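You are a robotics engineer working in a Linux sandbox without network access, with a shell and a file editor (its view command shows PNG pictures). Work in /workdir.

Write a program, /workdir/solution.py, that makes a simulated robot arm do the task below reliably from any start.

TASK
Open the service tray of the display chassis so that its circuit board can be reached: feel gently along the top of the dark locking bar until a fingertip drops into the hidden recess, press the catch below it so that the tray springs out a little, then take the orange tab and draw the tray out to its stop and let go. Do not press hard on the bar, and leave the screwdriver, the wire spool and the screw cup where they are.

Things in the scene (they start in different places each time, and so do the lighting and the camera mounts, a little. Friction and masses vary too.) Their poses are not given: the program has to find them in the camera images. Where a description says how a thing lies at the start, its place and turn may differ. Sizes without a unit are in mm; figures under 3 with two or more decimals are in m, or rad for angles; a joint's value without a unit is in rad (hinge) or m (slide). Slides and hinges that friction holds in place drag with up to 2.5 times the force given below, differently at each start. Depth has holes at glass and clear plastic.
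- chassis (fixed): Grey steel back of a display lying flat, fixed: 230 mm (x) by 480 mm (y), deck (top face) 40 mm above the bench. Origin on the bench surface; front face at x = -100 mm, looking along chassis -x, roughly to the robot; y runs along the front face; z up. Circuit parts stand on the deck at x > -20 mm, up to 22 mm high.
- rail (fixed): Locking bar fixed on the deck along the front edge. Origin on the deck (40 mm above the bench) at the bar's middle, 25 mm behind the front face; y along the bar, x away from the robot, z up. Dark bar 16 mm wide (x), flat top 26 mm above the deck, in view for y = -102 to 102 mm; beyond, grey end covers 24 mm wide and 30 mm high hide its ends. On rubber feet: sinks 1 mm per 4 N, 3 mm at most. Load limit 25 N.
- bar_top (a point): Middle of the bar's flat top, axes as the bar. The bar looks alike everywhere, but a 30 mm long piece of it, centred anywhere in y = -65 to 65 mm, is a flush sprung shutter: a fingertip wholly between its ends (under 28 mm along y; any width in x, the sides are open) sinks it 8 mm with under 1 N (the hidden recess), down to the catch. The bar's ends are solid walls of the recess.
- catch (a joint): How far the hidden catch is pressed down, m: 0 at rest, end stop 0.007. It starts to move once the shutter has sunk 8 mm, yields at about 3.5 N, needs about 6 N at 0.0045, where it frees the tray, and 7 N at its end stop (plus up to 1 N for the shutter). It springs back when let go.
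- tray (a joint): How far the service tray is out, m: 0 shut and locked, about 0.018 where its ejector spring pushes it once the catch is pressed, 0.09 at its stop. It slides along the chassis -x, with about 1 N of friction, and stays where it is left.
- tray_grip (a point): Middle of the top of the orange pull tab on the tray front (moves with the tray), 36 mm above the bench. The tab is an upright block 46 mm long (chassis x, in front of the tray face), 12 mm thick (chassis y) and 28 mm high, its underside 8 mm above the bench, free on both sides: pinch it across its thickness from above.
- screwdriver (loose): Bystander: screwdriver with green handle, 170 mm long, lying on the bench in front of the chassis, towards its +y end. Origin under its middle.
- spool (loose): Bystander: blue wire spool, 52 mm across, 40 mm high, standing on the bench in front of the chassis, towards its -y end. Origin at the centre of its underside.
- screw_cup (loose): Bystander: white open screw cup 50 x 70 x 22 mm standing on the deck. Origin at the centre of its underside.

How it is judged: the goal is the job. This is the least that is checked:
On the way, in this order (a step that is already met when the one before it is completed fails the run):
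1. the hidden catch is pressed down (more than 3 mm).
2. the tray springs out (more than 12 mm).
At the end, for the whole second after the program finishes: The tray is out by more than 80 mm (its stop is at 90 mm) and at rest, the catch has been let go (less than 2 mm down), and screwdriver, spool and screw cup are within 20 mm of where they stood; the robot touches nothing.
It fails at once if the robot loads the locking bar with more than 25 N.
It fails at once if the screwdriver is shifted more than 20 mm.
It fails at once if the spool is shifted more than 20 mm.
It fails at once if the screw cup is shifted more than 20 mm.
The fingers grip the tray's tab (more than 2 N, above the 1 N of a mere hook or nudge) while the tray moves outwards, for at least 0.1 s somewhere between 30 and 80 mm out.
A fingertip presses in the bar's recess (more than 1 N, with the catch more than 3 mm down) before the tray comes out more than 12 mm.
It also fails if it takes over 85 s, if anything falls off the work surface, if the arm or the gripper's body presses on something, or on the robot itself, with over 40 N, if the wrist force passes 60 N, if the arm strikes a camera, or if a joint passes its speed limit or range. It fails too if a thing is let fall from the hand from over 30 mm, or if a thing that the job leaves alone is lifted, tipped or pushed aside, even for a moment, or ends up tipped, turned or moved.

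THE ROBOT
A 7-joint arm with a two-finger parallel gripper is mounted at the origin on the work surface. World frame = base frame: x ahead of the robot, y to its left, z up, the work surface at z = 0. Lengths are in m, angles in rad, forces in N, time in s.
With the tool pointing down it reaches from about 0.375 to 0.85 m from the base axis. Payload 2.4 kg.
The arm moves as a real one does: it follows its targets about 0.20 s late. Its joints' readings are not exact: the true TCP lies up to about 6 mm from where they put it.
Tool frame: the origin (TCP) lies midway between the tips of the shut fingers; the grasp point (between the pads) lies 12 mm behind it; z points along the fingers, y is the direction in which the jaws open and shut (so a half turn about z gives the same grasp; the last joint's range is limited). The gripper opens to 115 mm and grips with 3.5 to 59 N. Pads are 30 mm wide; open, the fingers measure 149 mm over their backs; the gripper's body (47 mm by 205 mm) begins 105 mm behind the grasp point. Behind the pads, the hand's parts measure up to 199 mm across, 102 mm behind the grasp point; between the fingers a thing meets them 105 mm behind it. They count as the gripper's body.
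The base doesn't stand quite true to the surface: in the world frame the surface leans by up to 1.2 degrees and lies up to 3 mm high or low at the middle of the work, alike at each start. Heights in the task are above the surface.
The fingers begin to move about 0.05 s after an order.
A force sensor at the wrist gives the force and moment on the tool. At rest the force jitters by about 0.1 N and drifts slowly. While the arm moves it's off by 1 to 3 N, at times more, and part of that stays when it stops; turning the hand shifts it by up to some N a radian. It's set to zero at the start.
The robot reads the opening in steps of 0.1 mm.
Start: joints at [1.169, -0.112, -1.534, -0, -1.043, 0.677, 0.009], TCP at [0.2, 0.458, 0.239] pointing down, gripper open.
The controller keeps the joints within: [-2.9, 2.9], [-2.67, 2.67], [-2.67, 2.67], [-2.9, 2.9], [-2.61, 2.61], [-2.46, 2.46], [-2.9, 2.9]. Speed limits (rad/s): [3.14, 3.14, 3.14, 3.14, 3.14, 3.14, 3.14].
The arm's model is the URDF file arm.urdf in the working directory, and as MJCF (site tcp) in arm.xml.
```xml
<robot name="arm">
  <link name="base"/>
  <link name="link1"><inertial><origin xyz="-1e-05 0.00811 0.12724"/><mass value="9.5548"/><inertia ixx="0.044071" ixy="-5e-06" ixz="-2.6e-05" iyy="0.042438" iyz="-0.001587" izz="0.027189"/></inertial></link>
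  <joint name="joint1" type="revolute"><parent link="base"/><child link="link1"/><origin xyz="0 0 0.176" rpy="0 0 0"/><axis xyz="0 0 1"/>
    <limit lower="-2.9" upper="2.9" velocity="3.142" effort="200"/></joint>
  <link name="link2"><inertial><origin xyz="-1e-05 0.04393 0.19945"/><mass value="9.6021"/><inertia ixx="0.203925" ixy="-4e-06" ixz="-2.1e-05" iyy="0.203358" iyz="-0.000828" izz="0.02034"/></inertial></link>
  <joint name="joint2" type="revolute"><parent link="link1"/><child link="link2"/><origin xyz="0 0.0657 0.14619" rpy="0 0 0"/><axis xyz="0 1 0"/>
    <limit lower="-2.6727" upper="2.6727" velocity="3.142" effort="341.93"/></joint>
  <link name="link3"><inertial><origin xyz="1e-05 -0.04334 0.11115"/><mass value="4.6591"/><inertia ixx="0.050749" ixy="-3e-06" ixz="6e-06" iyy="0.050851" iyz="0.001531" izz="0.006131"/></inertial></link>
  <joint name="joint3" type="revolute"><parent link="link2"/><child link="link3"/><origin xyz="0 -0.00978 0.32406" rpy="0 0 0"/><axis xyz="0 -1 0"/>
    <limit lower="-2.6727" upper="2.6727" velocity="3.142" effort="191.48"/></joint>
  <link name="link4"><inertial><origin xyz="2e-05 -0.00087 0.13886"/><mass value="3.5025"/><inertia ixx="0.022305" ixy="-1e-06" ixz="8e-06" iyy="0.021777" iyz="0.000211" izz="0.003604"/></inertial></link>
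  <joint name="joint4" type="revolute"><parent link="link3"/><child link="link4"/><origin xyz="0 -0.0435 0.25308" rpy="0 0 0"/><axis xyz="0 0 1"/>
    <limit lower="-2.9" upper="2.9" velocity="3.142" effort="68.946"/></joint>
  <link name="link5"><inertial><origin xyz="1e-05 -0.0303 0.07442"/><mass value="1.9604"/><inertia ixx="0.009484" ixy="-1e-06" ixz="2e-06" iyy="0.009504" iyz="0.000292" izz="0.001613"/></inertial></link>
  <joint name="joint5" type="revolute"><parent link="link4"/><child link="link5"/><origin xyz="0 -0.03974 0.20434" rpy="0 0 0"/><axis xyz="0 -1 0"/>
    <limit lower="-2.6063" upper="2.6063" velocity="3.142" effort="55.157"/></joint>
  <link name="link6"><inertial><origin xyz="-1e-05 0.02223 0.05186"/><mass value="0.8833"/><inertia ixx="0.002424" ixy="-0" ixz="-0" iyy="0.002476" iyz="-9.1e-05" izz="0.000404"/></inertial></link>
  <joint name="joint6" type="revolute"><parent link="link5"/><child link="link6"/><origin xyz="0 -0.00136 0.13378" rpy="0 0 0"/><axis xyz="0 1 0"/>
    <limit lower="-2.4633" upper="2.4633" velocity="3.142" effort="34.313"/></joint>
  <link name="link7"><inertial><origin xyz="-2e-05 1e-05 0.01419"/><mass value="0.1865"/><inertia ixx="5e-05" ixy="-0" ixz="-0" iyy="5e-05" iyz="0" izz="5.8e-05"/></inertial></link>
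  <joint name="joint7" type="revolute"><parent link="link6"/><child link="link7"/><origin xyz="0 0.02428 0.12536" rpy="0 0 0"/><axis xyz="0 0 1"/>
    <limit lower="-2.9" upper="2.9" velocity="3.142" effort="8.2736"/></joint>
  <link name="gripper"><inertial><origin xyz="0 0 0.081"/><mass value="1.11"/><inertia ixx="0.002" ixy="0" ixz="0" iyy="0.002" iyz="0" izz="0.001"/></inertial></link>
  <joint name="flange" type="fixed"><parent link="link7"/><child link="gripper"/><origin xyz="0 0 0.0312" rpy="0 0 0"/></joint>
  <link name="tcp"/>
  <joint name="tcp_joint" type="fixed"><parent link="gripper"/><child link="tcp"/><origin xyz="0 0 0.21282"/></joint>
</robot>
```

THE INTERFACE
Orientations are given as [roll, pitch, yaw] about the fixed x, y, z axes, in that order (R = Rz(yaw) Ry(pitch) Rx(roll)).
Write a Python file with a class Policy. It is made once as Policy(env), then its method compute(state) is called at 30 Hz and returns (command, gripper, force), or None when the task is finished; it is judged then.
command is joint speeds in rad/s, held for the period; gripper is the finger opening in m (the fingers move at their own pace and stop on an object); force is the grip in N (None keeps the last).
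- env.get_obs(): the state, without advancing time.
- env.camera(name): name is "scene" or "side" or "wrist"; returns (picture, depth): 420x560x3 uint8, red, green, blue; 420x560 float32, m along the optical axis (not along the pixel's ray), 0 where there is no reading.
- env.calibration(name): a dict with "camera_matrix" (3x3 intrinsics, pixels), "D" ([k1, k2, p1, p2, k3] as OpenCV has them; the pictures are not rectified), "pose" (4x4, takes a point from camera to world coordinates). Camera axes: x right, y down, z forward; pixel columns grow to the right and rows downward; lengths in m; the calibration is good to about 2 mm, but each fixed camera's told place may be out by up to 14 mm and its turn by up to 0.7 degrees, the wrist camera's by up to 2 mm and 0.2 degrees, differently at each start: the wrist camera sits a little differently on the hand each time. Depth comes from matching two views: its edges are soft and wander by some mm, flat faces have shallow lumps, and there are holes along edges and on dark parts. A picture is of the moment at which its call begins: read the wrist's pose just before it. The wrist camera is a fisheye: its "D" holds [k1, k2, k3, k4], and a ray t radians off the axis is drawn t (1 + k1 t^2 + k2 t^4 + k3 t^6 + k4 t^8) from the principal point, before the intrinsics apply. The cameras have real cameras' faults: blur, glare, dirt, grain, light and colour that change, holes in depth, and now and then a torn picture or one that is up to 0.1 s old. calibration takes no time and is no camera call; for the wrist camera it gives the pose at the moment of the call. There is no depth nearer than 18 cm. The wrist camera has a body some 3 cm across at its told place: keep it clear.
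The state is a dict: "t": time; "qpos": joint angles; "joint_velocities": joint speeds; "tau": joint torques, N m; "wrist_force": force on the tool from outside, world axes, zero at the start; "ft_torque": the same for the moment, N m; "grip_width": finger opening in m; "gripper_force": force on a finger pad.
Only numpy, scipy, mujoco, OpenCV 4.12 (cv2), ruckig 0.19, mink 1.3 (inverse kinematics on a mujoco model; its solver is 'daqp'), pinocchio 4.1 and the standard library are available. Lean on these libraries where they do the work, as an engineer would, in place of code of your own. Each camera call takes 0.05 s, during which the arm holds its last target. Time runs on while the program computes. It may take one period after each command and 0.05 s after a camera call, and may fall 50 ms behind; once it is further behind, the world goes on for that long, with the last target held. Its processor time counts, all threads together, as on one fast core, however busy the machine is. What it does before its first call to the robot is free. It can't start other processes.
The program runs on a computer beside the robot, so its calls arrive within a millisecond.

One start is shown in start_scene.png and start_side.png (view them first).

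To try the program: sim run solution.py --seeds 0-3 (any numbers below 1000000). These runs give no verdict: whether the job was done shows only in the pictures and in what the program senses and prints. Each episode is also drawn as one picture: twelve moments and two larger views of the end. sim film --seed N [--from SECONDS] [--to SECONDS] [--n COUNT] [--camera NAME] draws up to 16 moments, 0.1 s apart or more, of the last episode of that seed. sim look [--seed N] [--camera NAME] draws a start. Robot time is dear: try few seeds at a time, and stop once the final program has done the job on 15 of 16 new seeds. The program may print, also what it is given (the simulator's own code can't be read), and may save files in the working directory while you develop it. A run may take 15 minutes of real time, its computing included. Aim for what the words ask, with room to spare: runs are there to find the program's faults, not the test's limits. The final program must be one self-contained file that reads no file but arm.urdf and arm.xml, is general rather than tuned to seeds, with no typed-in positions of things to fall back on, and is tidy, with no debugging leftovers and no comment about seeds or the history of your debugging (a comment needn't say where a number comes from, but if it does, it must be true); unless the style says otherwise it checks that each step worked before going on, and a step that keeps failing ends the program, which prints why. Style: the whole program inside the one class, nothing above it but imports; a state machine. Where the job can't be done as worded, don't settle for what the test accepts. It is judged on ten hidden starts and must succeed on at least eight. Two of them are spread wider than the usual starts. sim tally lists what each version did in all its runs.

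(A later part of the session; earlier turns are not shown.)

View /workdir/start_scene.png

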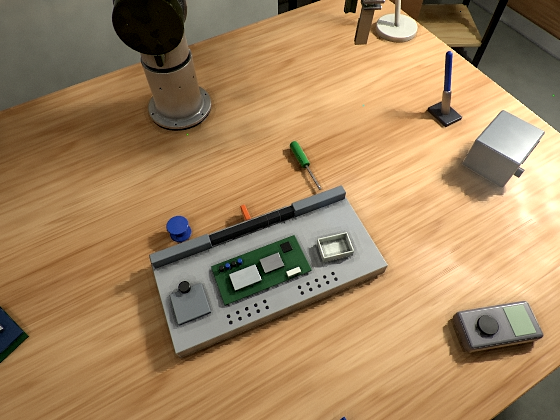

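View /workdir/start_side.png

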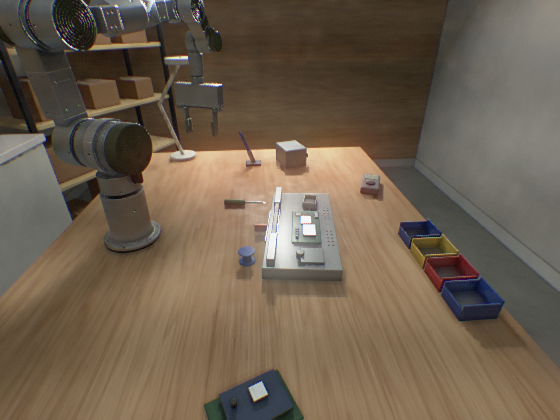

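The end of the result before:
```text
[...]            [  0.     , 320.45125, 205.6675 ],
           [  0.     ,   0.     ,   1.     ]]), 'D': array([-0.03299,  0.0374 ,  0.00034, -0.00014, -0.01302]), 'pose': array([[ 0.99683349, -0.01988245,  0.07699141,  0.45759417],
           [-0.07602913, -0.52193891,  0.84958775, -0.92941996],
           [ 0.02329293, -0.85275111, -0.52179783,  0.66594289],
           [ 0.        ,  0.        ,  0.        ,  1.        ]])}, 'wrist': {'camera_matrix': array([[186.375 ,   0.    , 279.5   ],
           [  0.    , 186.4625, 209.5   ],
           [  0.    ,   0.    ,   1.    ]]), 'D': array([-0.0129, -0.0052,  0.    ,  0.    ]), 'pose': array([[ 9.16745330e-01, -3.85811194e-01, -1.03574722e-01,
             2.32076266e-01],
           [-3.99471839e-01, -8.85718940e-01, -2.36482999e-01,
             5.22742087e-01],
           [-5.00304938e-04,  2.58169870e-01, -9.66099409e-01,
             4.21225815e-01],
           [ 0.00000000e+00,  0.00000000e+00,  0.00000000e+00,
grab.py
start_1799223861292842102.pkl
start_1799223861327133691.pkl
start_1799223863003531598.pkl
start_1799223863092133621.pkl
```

```bash
cd /workdir; cat > dev/a.py <<'E'
import numpy as np, pickle, glob, cv2, mujoco
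np.set_printoptions(precision=4,suppress=True)
m=mujoco.MjModel.from_xml_path('arm.xml'); dd=mujoco.MjData(m)
def cloud(c,dep):
    u,v=np.meshgrid(np.arange(560.),np.arange(420.))
    p=cv2.undistortPoints(np.stack([u,v],-1).reshape(-1,1,2),c['camera_matrix'],c['D']).reshape(420,560,2)
    P=np.dstack([p,np.ones((420,560))])*dep[...,None]
    return P@c['pose'][:3,:3].T+c['pose'][:3,3]
rows=[]
for f in sorted(glob.glob('dev/start_*.pkl')):
    d=pickle.load(open(f,'rb'))
    dd.qpos[:]=d['st']['qpos']; mujoco.mj_forward(m,dd)
    T=np.eye(4);T[:3,:3]=dd.site_xmat[0].reshape(3,3);T[:3,3]=dd.site_xpos[0]
    print(T); print(np.linalg.inv(T)@d['wrist'][0]['pose'])
    c,im,dep=d['scene']; P=cloud(c,dep)
    h=np.clip((P[...,2]+.02)/.11*255,0,255).astype(np.uint8); hc=cv2.applyColorMap(h,cv2.COLORMAP_JET); hc[dep==0]=0
    rows.append(np.hstack([im[...,::-1],hc]))
    hsv=cv2.cvtColor(im,cv2.COLOR_RGB2HSV)
    mk=(hsv[...,0]<12)&(hsv[...,1]>180)&(dep>0)&(P[...,2]>.015)&(P[...,2]<.06)
    print(mk.sum(),np.median(P[mk],0))
cv2.imwrite('dev/o.png',np.vstack(rows))
E
python dev/a.py
```

View /workdir/dev/o.png

```text
[[-0.3992 -0.9168 -0.0083  0.1968]
 [-0.9167  0.3992 -0.0162  0.4532]
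 [ 0.0181  0.0011 -0.9998  0.23  ]
 [ 0.      0.      0.      1.    ]]
[[ 0.0003  0.9706  0.2406 -0.0744]
 [-1.      0.0004 -0.0006 -0.0043]
 [-0.0006 -0.2406  0.9706 -0.1926]
 [ 0.      0.      0.      1.    ]]
98 [0.5365 0.0147 0.0234]
[[-0.3992 -0.9168 -0.0083  0.1968]
 [-0.9167  0.3992 -0.0162  0.4532]
 [ 0.0181  0.0012 -0.9998  0.23  ]
 [ 0.      0.      0.      1.    ]]
[[ 0.0003  0.9706  0.2406 -0.0744]
 [-1.      0.0004 -0.0006 -0.0044]
 [-0.0006 -0.2406  0.9706 -0.1926]
 [ 0.      0.      0.      1.    ]]
1038 [0.626  0.3765 0.0302]
[[-0.3992 -0.9168 -0.0083  0.1968]
 [-0.9167  0.3992 -0.0162  0.4532]
 [ 0.0181  0.0012 -0.9998  0.23  ]
 [ 0.      0.      0.      1.    ]]
[[ 0.0003  0.9706  0.2406 -0.0744]
 [-1.      0.0004 -0.0006 -0.0044]
 [-0.0006 -0.2406  0.9706 -0.1926]
 [ 0.      0.      0.      1.    ]]
1396 [0.6157 0.5805 0.0357]
[[-0.3992 -0.9168 -0.0083  0.1968]
 [-0.9167  0.3993 -0.0161  0.4532]
 [ 0.0181  0.0012 -0.9998  0.23  ]
 [ 0.      0.      0.      1.    ]]
[[ 0.0002  0.9706  0.2406 -0.0744]
 [-1.      0.0004 -0.0006 -0.0043]
 [-0.0007 -0.2406  0.9706 -0.1926]
 [ 0.      0.      0.      1.    ]]
1407 [ 0.7703 -0.0078  0.0181]
```

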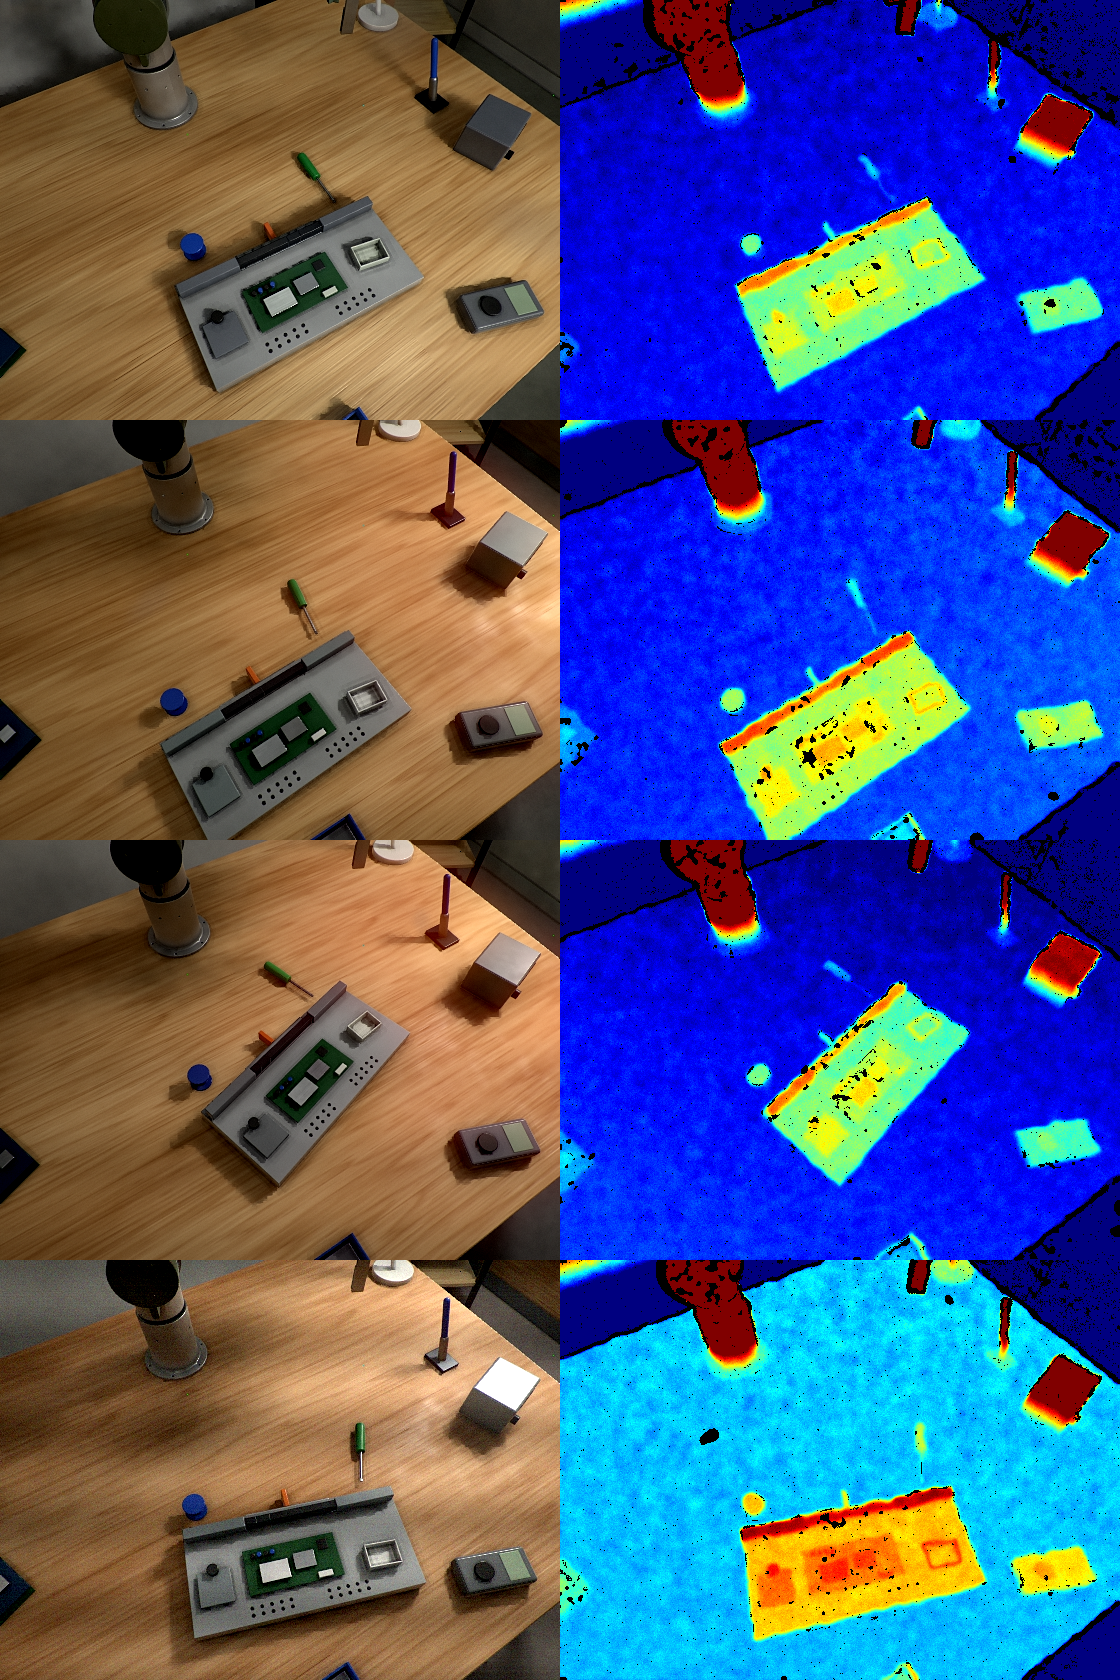

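```bash
cd /workdir; cat > dev/base.py <<'E'
import numpy as np, pickle, time, cv2, mujoco, mink, ruckig
from scipy.spatial.transform import Rotation
class Policy:
    DT=1/30
    def __init__(s, env):
        s.env=env; s.model=mujoco.MjModel.from_xml_path('arm.xml'); s.data=mujoco.MjData(s.model)
        s.cfg=mink.Configuration(s.model)
        s.task=mink.FrameTask('tcp','site',1.0,0.5)
        s.post=mink.PostureTask(s.model,1e-2)
        s.gen=None; s.grip=0.115; s.force=None; s.log=[]; s.out={}; s.tag=''
        s.rays={}
        for n in ('scene','wrist'):
            c=env.calibration(n)
            uv=np.stack(np.meshgrid(np.arange(560.),np.arange(420.)),-1).reshape(-1,1,2)
            f=cv2.fisheye.undistortPoints if n=='wrist' else cv2.undistortPoints
            s.rays[n]=np.dstack([f(uv,c['camera_matrix'],c['D']).reshape(420,560,2),np.ones((420,560))]).astype(np.float32)
    def fk(s,q):
        s.data.qpos[:]=q; mujoco.mj_kinematics(s.model,s.data)
        return s.data.site_xpos[0].copy(), s.data.site_xmat[0].reshape(3,3).copy()
    def compute(s,st):
        s.st=st; s.p,s.R=s.fk(st['qpos'])
        if s.gen is None:
            s.cfg.update(st['qpos']); s.post.set_target(st['qpos'])
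            e=Rotation.from_matrix(s.R@np.diag([-1,1,-1])).as_euler('xyz')
            s.ref=np.r_[s.p,e]; s.gen=s.run()
        try: next(s.gen)
        except StopIteration:
            s.out['log']=s.log
            pickle.dump(s.out,open('dev/run_%d.pkl'%time.time_ns(),'wb')); return None
        R=Rotation.from_euler('xyz',s.ref[3:]).as_matrix()@np.diag([-1,1,-1])
        s.task.set_target(mink.SE3.from_rotation_and_translation(mink.SO3.from_matrix(R),s.ref[:3]))
        q0=s.cfg.q.copy(); s.post.set_target(q0)
        for _ in range(2):
            s.cfg.integrate_inplace(mink.solve_ik(s.cfg,[s.task,s.post],s.DT,'daqp'),s.DT)
        s.log.append(dict(st,p=s.p,R=s.R,ref=s.ref.copy(),qc=s.cfg.q.copy(),tag=s.tag))
        return (s.cfg.q-q0)/s.DT, s.grip, s.force
    def move(s,goal,v=0.25,a=0.6):
        otg=ruckig.Ruckig(6,s.DT); i=ruckig.InputParameter(6); o=ruckig.OutputParameter(6)
        i.current_position=list(s.ref); i.target_position=list(goal)
        i.max_velocity=[v]*3+[.8]*3; i.max_acceleration=[a]*3+[2.]*3; i.max_jerk=[4.]*3+[10.]*3
        i.synchronization=ruckig.Synchronization.Phase
        while True:
            r=otg.update(i,o); s.ref=np.array(o.new_position); o.pass_to_input(i); yield
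            if r!=ruckig.Result.Working: break
    def wait(s,T):
        for _ in range(round(T/s.DT)): yield
    def snap(s,key,n):
        c=s.env.calibration(n); im,d=s.env.camera(n); s.out.setdefault(key,[]).append((c,im,d,s.p,s.R))
        return (s.rays[n]*d[...,None])@c['pose'][:3,:3].T+c['pose'][:3,3], d>0
    def coarse(s):
        P,ok=s.snap('scene','scene')
        P=P[ok]; P=P[(P[:,0]>.25)&(P[:,0]<1.)&(abs(P[:,1])<.5)]
        Q=P[::10]; k=abs(Q[:,2]-np.median(Q[:,2]))<.03
        for tol in (.015,.008,.005):
            w=np.linalg.lstsq(np.c_[Q[k,:2],np.ones(k.sum())],Q[k,2],rcond=None)[0]; k=abs(Q[:,2]-Q[:,:2]@w[:2]-w[2])<tol
        h=P[:,2]-P[:,:2]@w[:2]-w[2]
        Q=P[(h>.03)&(h<.08)]; ij=((Q[:,:2]-[.25,-.5])/.005).astype(int)
        g=np.zeros((200,150),np.uint8); g[ij[:,1],ij[:,0]]=1
        g=cv2.morphologyEx(g,cv2.MORPH_CLOSE,np.ones((3,3))); g=cv2.morphologyEx(g,cv2.MORPH_OPEN,np.ones((7,7)))
        c=max(cv2.findContours(g,cv2.RETR_EXTERNAL,cv2.CHAIN_APPROX_NONE)[0],key=cv2.contourArea)
        (cx,cy),(a,b),ang=cv2.minAreaRect(c)
        if a>b: a,b,ang=b,a,ang+90
        yaw=np.radians((ang+90)%180-90); c=(np.array([cx,cy])+.5)*.005+[.25,-.5]
        print('coarse',c,a*.005,b*.005,yaw,w)
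        return c-.09*np.array([np.cos(yaw),np.sin(yaw)]),yaw
E
cat dev/base.py > dev/p1.py; cat >> dev/p1.py <<'E'
    def run(s):
        b,yaw=s.coarse(); ex=np.array([np.cos(yaw),np.sin(yaw)])
        for key,dx,z,g in (('a',-.07,.16,.115),('b',-.07,.11,.115),('c',-.03,.11,.115),('d',-.09,.11,0.),('e',0,.11,0.),('f',-.05,.11,0.03)):
            s.grip=g
            yield from s.move(np.r_[b+dx*ex,z,0,0,yaw]); yield from s.wait(1.0)
            for _ in range(3): s.snap(key,'wrist'); yield
            print(key,s.ref,s.p-s.ref[:3],s.st['qpos'],s.st['wrist_force'],s.st['grip_width'])
        s.grip=0
        yield from s.move(np.r_[.46,-.45,.33,0,0,-1.57]); yield from s.wait(1.0)
        s.out['side']=s.env.camera('side')
        print(s.st['qpos'])
E
sim run dev/p1.py --seeds 0-1; ls dev pics
```

```text
seed 0: ran (18.9 s, 0.13 s of it while the program computed)
  peaks (forces smoothed over 0.04 s; joint_speed as a share of its limit): {'wrist_N': 1.56, 'joint_speed': 0.21}
  printed:
    coarse [ 0.69793171 -0.0201812 ] 0.2460416603088379 0.4892813491821289 -0.3259699853193172 [-0.00133263  0.00140627  0.01618378]
    a [ 5.46357220e-01  3.10552567e-02  1.60000000e-01 -3.14194672e-21
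      1.08420217e-19 -3.25969985e-01] [ 0.00797464 -0.00014028  0.00993736] [ 6.49383423e-02  3.41949048e-02 -1.53425767e+00 -1.51292146e-03
     -9.40882514e-01  6.11647862e-01  3.90794052e-01] [ 4.10908691 -5.50537206 -0.28886005] 0.115056
    b [ 5.46357220e-01  3.10552567e-02  1.10000000e-01  1.96430565e-37
     -1.78130585e-35 -3.25969985e-01] [ 0.00890327 -0.00014751  0.0098202 ] [ 0.06491903  0.06520058 -1.60134593 -0.00164977 -0.90653922  0.54784709
      0.39078585] [ 3.92495022 -5.68490452 -0.29969841] 0.115056
    c [ 5.84250843e-01  1.82461430e-02  1.10000000e-01 -1.56607307e-53
      7.98002934e-52 -3.25969985e-01] [ 0.00882273 -0.00036508  0.01010716] [ 0.03886578  0.16667317 -1.49746481 -0.00165614 -0.86865856  0.58816406
      0.36471036] [ 3.9541486  -5.4409419  -0.53688852] 0.115056
    d [ 5.27410409e-01  3.74598136e-02  1.10000000e-01  3.44027667e-71
     -2.31825384e-67 -3.25969985e-01] [ 8.92308782e-03 -2.09134873e-05  9.67816340e-03] [ 0.07934999  0.01440028 -1.65102737 -0.00167212 -0.92607065  0.52942265
      0.40518363] [ 3.9523407  -5.82884894 -0.12052561] 0.000408
    e [ 6.12671059e-01  8.63930773e-03  1.10000000e-01 -4.70872956e-87
      4.71165366e-83 -3.25969985e-01] [ 0.00874398 -0.00052521  0.01033975] [ 0.02138986  0.24309176 -1.41526122 -0.00166787 -0.84081799  0.62178846
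      0.34723951] [ 3.92921208 -5.60022468 -0.52998897] 0.000408
    f [ 5.65304031e-001  2.46506999e-002  1.10000000e-001 -2.26183341e-102
      1.82877983e-099 -3.25969985e-001] [ 8.85333035e-03 -7.06271740e-05  9.95213259e-03] [ 5.14730209e-02  1.15915166e-01 -1.55020353e+00 -1.26012311e-03
     -8.87407784e-01  5.67430628e-01  3.77305442e-01] [ 4.08510504 -5.62815892 -0.13375742] 0.030056
    [-0.7674365   0.29494751 -0.94550958 -0.00101894 -0.88640748  0.99416838
      0.80242471]
seed 1: ran (18.78 s, 0.12 s of it while the program computed)
  peaks (forces smoothed over 0.04 s; joint_speed as a share of its limit): {'wrist_N': 1.42, 'joint_speed': 0.22}
  printed:
    coarse [0.67474411 0.00338638] 0.24185422897338868 0.48938579559326173 -0.1137920796891237 [ 0.00869611 -0.00085759 -0.01210224]
    a [ 5.15778884e-01  2.15538492e-02  1.60000000e-01 -1.04820327e-19
     -5.83436294e-18 -1.13792080e-01] [ 0.00706868 -0.0002325   0.00864851] [ 5.03595067e-02 -5.08192258e-02 -1.61620449e+00 -1.30157635e-03
     -9.75516211e-01  5.82573247e-01  1.64081667e-01] [-4.3992517   0.16145673 -0.57925471] 0.115056
    b [ 5.15778884e-01  2.15538492e-02  1.10000000e-01  1.05324294e-35
      3.85185989e-34 -1.13792080e-01] [ 0.00789953 -0.00026332  0.00853919] [ 5.03545931e-02 -1.95918586e-02 -1.68533756e+00 -1.46301947e-03
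     -9.39399194e-01  5.18309099e-01  1.64073063e-01] [-4.30117219 -0.0295071  -0.27372508] 0.115056
    c [ 5.55520190e-01  1.70119826e-02  1.10000000e-01 -2.17162133e-51
     -4.54370001e-50 -1.13792080e-01] [ 0.00786438 -0.00035042  0.00879631] [ 3.86030736e-02  8.91816355e-02 -1.57936949e+00 -1.47160613e-03
     -8.97501142e-01  5.57421353e-01  1.52323579e-01] [-4.26782149  0.05403679 -0.43910161] 0.115056
    d [ 4.95908231e-01  2.38247824e-02  1.10000000e-01 -4.08012677e-67
     -2.37389194e-66 -1.13792080e-01] [ 0.00788612 -0.00020342  0.00839763] [ 5.69664102e-02 -7.47677465e-02 -1.73631920e+00 -1.46949553e-03
     -9.61542079e-01  5.00385137e-01  1.70665439e-01] [-4.29235536  0.05117086 -0.31631915] 0.000408
    e [ 5.85326170e-01  1.36055827e-02  1.10000000e-01  6.69547206e-83
      3.70624146e-82 -1.13792080e-01] [ 0.00781215 -0.00042387  0.00899962] [ 3.08015773e-02  1.69920756e-01 -1.49608737e+00 -1.47374593e-03
     -8.67551952e-01  5.89920064e-01  1.44553241e-01] [-4.14692932 -0.0407191  -0.51647803] 0.000408
    f [ 5.35649537e-01  1.92829159e-02  1.10000000e-01 -1.37158487e-98
     -9.74690660e-98 -1.13792080e-01] [ 0.00787386 -0.00011174  0.008655  ] [ 4.42707656e-02  3.50417042e-02 -1.63301814e+00 -1.06073873e-03
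     -9.18176173e-01  5.37241064e-01  1.57972474e-01] [-4.14786685e+00  1.12168899e-03 -4.66718407e-01] 0.030056
    [-7.67489430e-01  2.95714376e-01 -9.46697308e-01 -8.20447359e-04
     -8.86632525e-01  9.94484586e-01  8.02450670e-01]
seed 0 drawn, picture: /workdir/pics/film_6_0.png
seed 1 drawn, picture: /workdir/pics/film_6_1.png
2 run
dev:
a.py
base.py
grab.py
o.png
p1.py
run_1799223949268173029.pkl
run_1799223949282572547.pkl
start_1799223861292842102.pkl
start_1799223861327133691.pkl
start_1799223863003531598.pkl
start_1799223863092133621.pkl

pics:
film_6_0.png
film_6_1.png
look_1.png
look_2.png
look_3.png
```

```bash
cd /workdir; cat > dev/b.py <<'E'
import numpy as np, pickle, glob, cv2
import matplotlib; 
E
python dev/b.py; cat > dev/b.py <<'E'
import numpy as np, pickle, glob, cv2
fs=sorted(glob.glob('dev/run_*.pkl'))
d=pickle.load(open(fs[0],'rb'))
rows=[]
for k in 'abcdef':
    c,im,dep,p,R=d[k][0]
    h=cv2.applyColorMap(np.clip((dep-.15)/.25*255,0,255).astype(np.uint8),cv2.COLORMAP_JET); h[dep==0]=0
    rows.append(np.hstack([im[:320,:,::-1],h[:320]]))
cv2.imwrite('dev/o.png',np.vstack(rows))
t=[]
for f in fs:
    d=pickle.load(open(f,'rb'))
    t.append(np.hstack([cv2.resize(np.mean([x[1] for x in d[k]],0).astype(np.uint8)[180:300,220:340,::-1],None,fx=5,fy=5,interpolation=cv2.INTER_CUBIC) for k in 'df']+[cv2.resize(d['side'][0][60:360,130:430,::-1],None,fx=2,fy=2,interpolation=cv2.INTER_CUBIC)]))
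cv2.imwrite('dev/o2.png',np.vstack(t))
E
python dev/b.py
```

View /workdir/dev/o.png

View /workdir/dev/o2.png

```text
Traceback (most recent call last):
  File "/workdir/dev/b.py", line 2, in <module>
    import matplotlib;
    ^^^^^^^^^^^^^^^^^
ModuleNotFoundError: No module named 'matplotlib'
```

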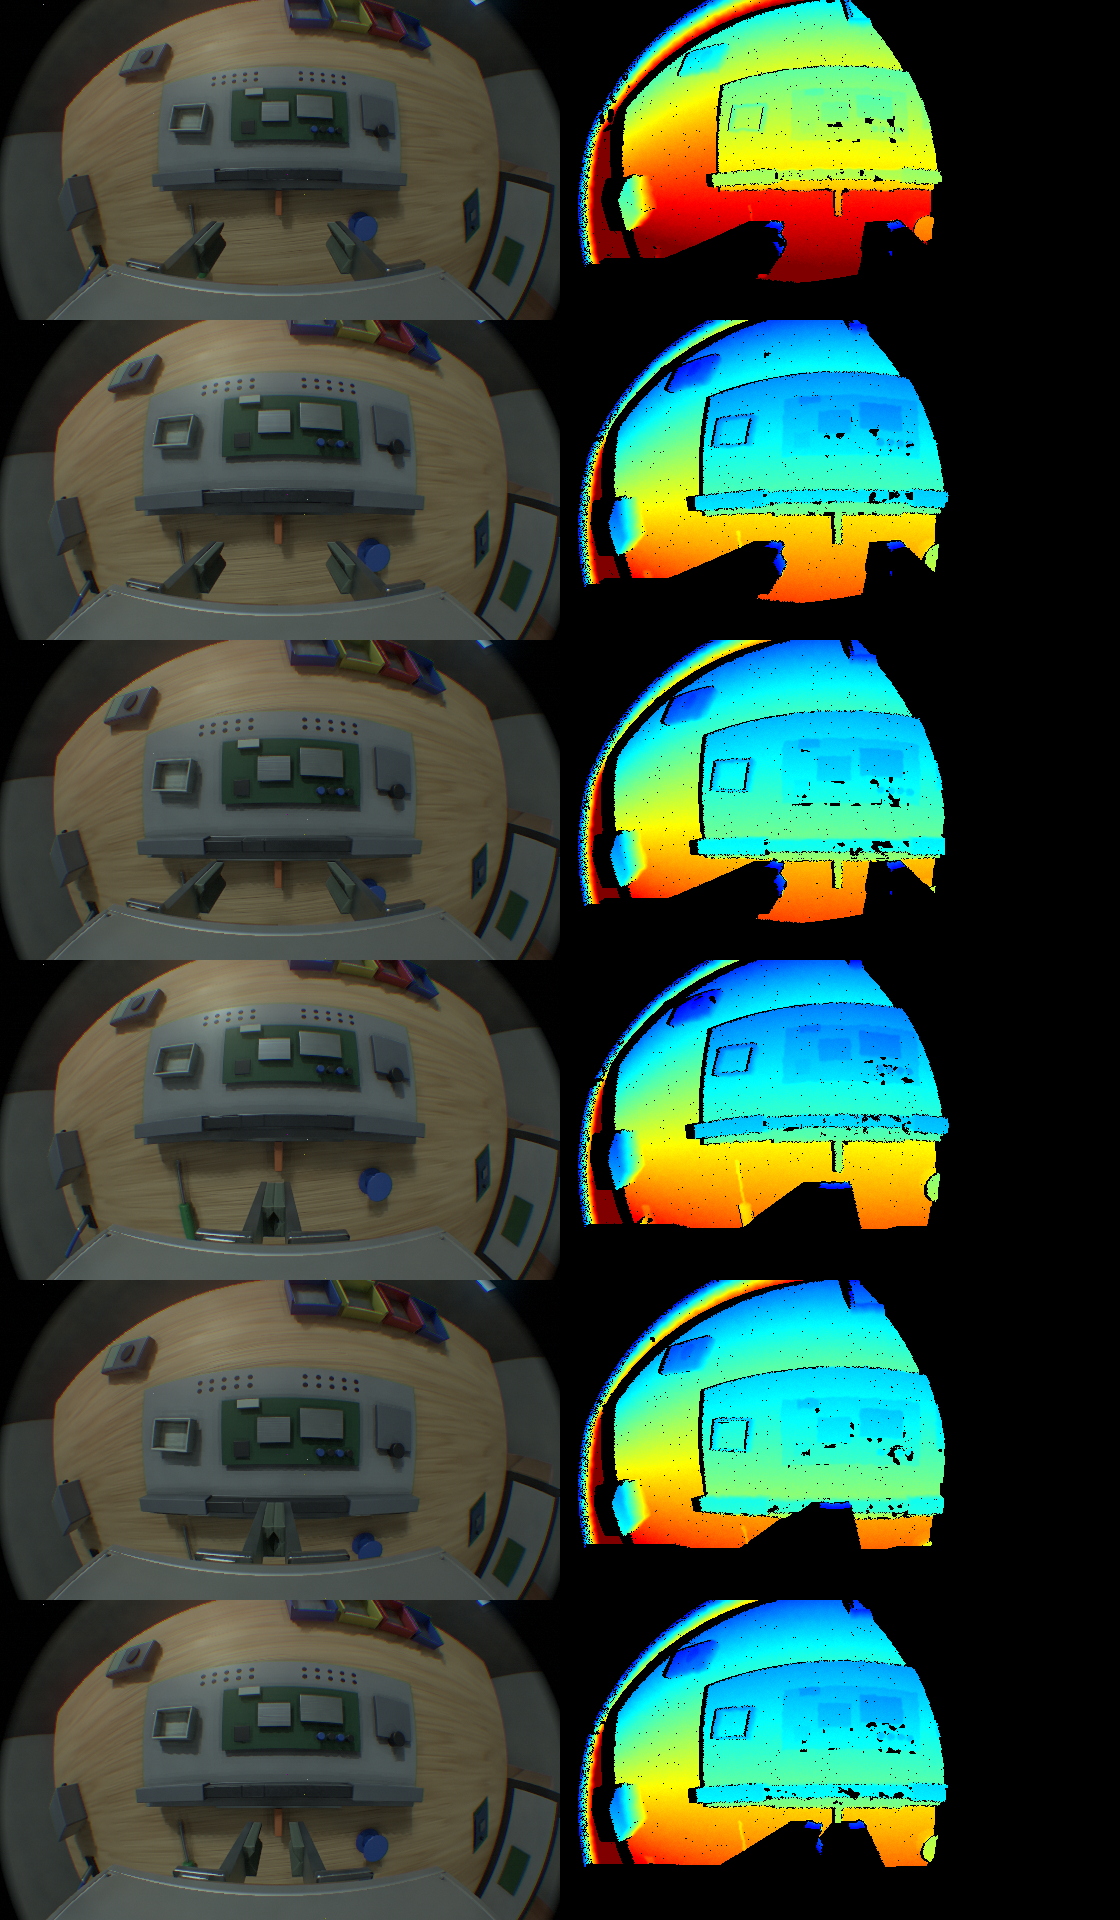

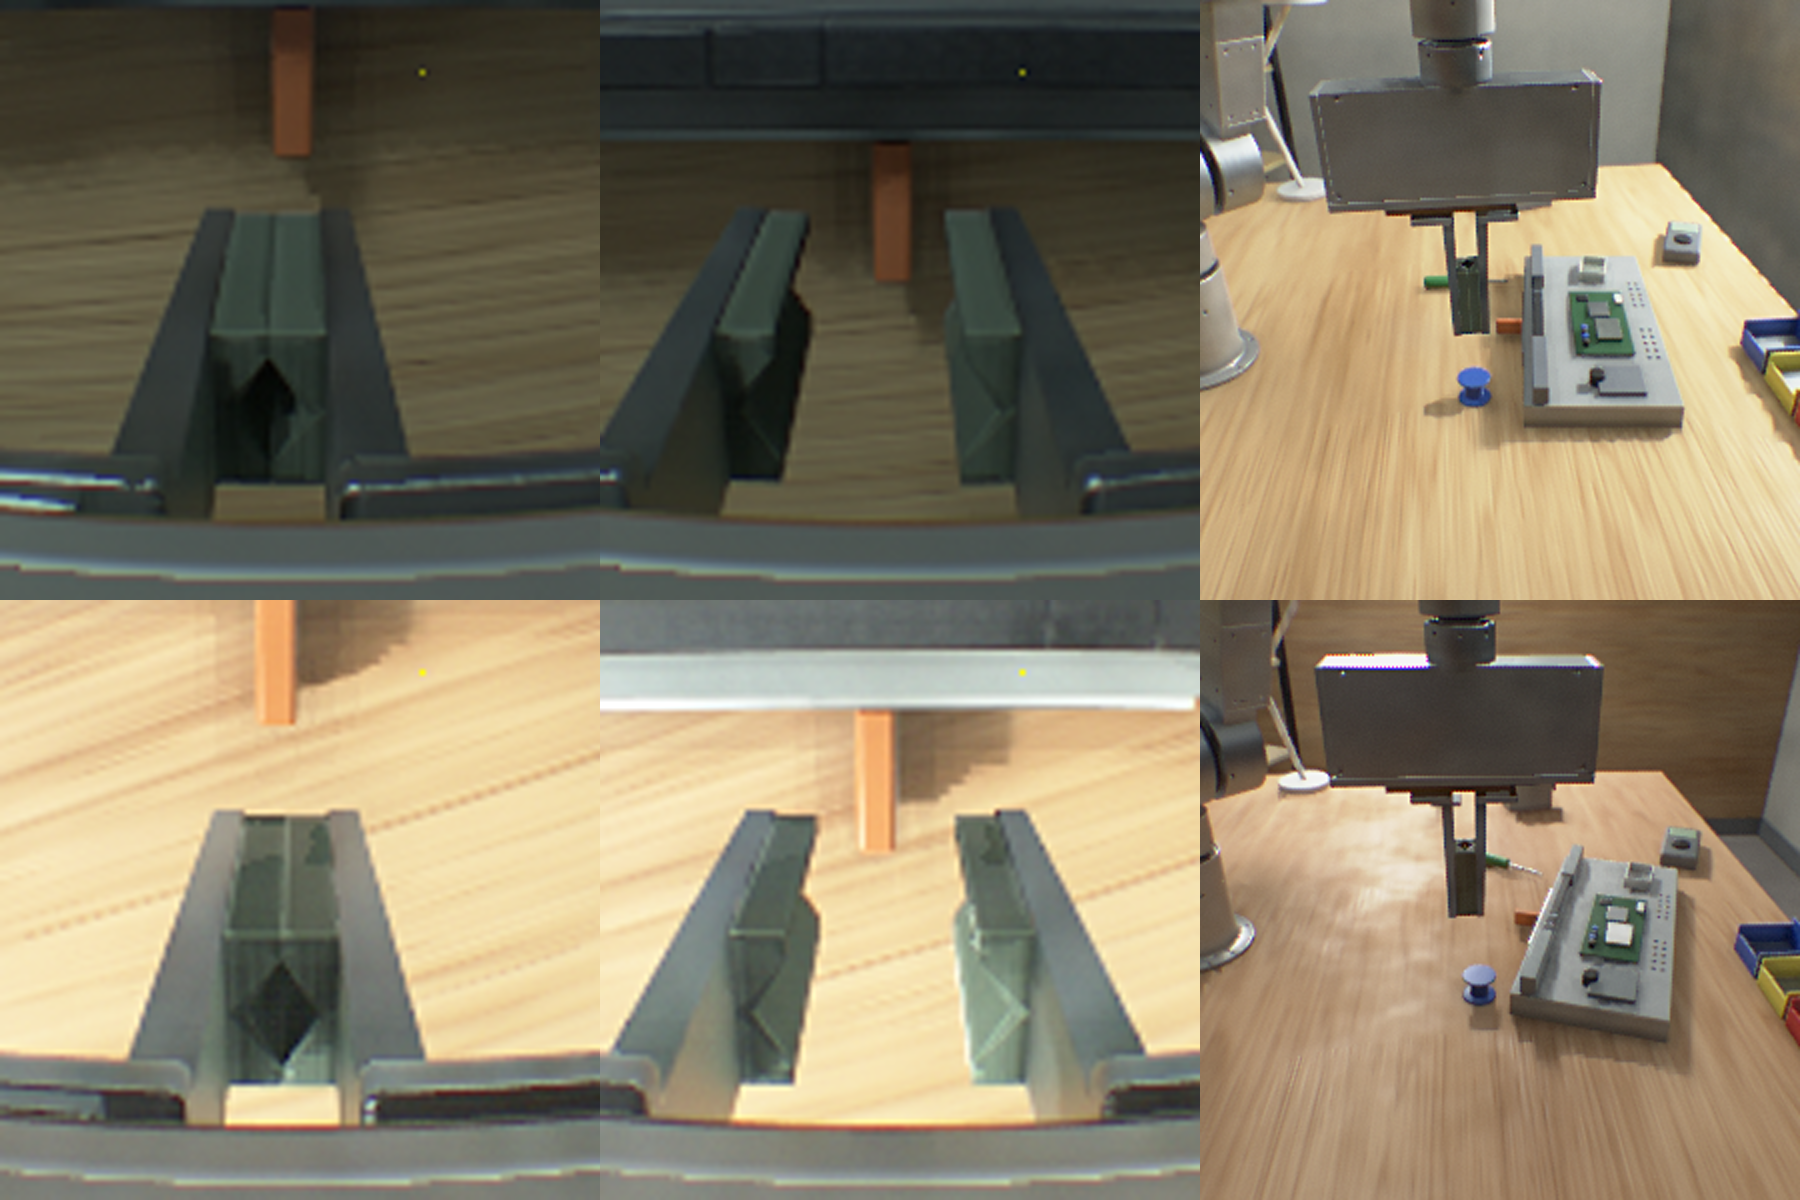

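```bash
cd /workdir; cat > dev/plot.py <<'E'
import numpy as np, cv2
def plot(t,series,W=1500,H=170):
    ims=[]
    for name,Y in series:
        Y=np.asarray(Y).reshape(len(t),-1); im=np.full((H,W,3),255,np.uint8); lo,hi=Y.min(),Y.max()+1e-9
        X=(t-t[0])/(t[-1]-t[0])*(W-70)+60
        for s in range(int(t[0])+1,int(t[-1])+1):
            x=int((s-t[0])/(t[-1]-t[0])*(W-70)+60); cv2.line(im,(x,0),(x,H),(230,230,230)); cv2.putText(im,str(s),(x,H-2),0,.35,(0,0,0))
        for f in np.linspace(0,1,5):
            y=int(H-14-f*(H-28)); cv2.line(im,(60,y),(W,y),(220,220,220)); cv2.putText(im,'%.2f'%(lo+f*(hi-lo)),(0,y+4),0,.4,(0,0,0))
        for j in range(Y.shape[1]):
            cv2.polylines(im,[np.c_[X,H-14-(Y[:,j]-lo)/(hi-lo)*(H-28)].astype(np.int32)],False,[(0,0,220),(0,150,0),(220,0,0)][j%3],1,cv2.LINE_AA)
        cv2.putText(im,name,(70,12),0,.5,(0,0,0)); ims.append(im)
    return np.vstack(ims)
E
cat > dev/c.py <<'E'
import numpy as np, pickle, glob, cv2,sys
sys.path.insert(0,'dev'); from plot import plot
fs=sorted(glob.glob('dev/run_*.pkl'))
cols=[];pl=[]
for f in fs:
    d=pickle.load(open(f,'rb')); L=d['log']
    ref=[l for l in L if abs(l['ref'][2]-.16)<1e-6][-1]['ref']; yaw=ref[5]; Rz=np.array([[np.cos(yaw),-np.sin(yaw),0],[np.sin(yaw),np.cos(yaw),0],[0,0,1]]); o=np.r_[ref[:2],0]+.07*Rz[:,0]
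    rows=[]
    for k in 'abd':
        acc=np.zeros((110,260));n=np.zeros((110,260))
        for c,im,dep,p,R in d[k]:
            uv=np.stack(np.meshgrid(np.arange(560.),np.arange(420.)),-1).reshape(-1,1,2)
            r=np.dstack([cv2.fisheye.undistortPoints(uv,c['camera_matrix'],c['D']).reshape(420,560,2),np.ones((420,560))])
            P=((r*dep[...,None])@c['pose'][:3,:3].T+c['pose'][:3,3])[dep>0]; P=(P-o)@Rz
            i=((P[:,0]+.13)/.002).astype(int);j=((P[:,1]+.26)/.002).astype(int); m=(i>=0)&(i<110)&(j>=0)&(j<260)&(P[:,2]<.1)
            np.add.at(acc,(i[m],j[m]),P[m,2]);np.add.at(n,(i[m],j[m]),1)
        h=cv2.applyColorMap(np.clip((acc/np.maximum(n,1)+.01)/.09*255,0,255).astype(np.uint8),cv2.COLORMAP_JET);h[n==0]=0
        rows.append(cv2.resize(h,None,fx=3,fy=3,interpolation=0))
    cols.append(np.vstack(rows))
    t=np.array([l['t'] for l in L]); F=np.array([l['wrist_force'] for l in L])
    pl.append(plot(t,[('F',F),('Fz',F[:,2]),('dq',np.array([l['qpos']-l['qc'] for l in L])[:,[1,2,4]].clip(-.02,.02))],W=1560,H=150))
cv2.imwrite('dev/o.png',np.vstack([np.hstack(cols)]+pl))
E
python dev/c.py
```

View /workdir/dev/o.png

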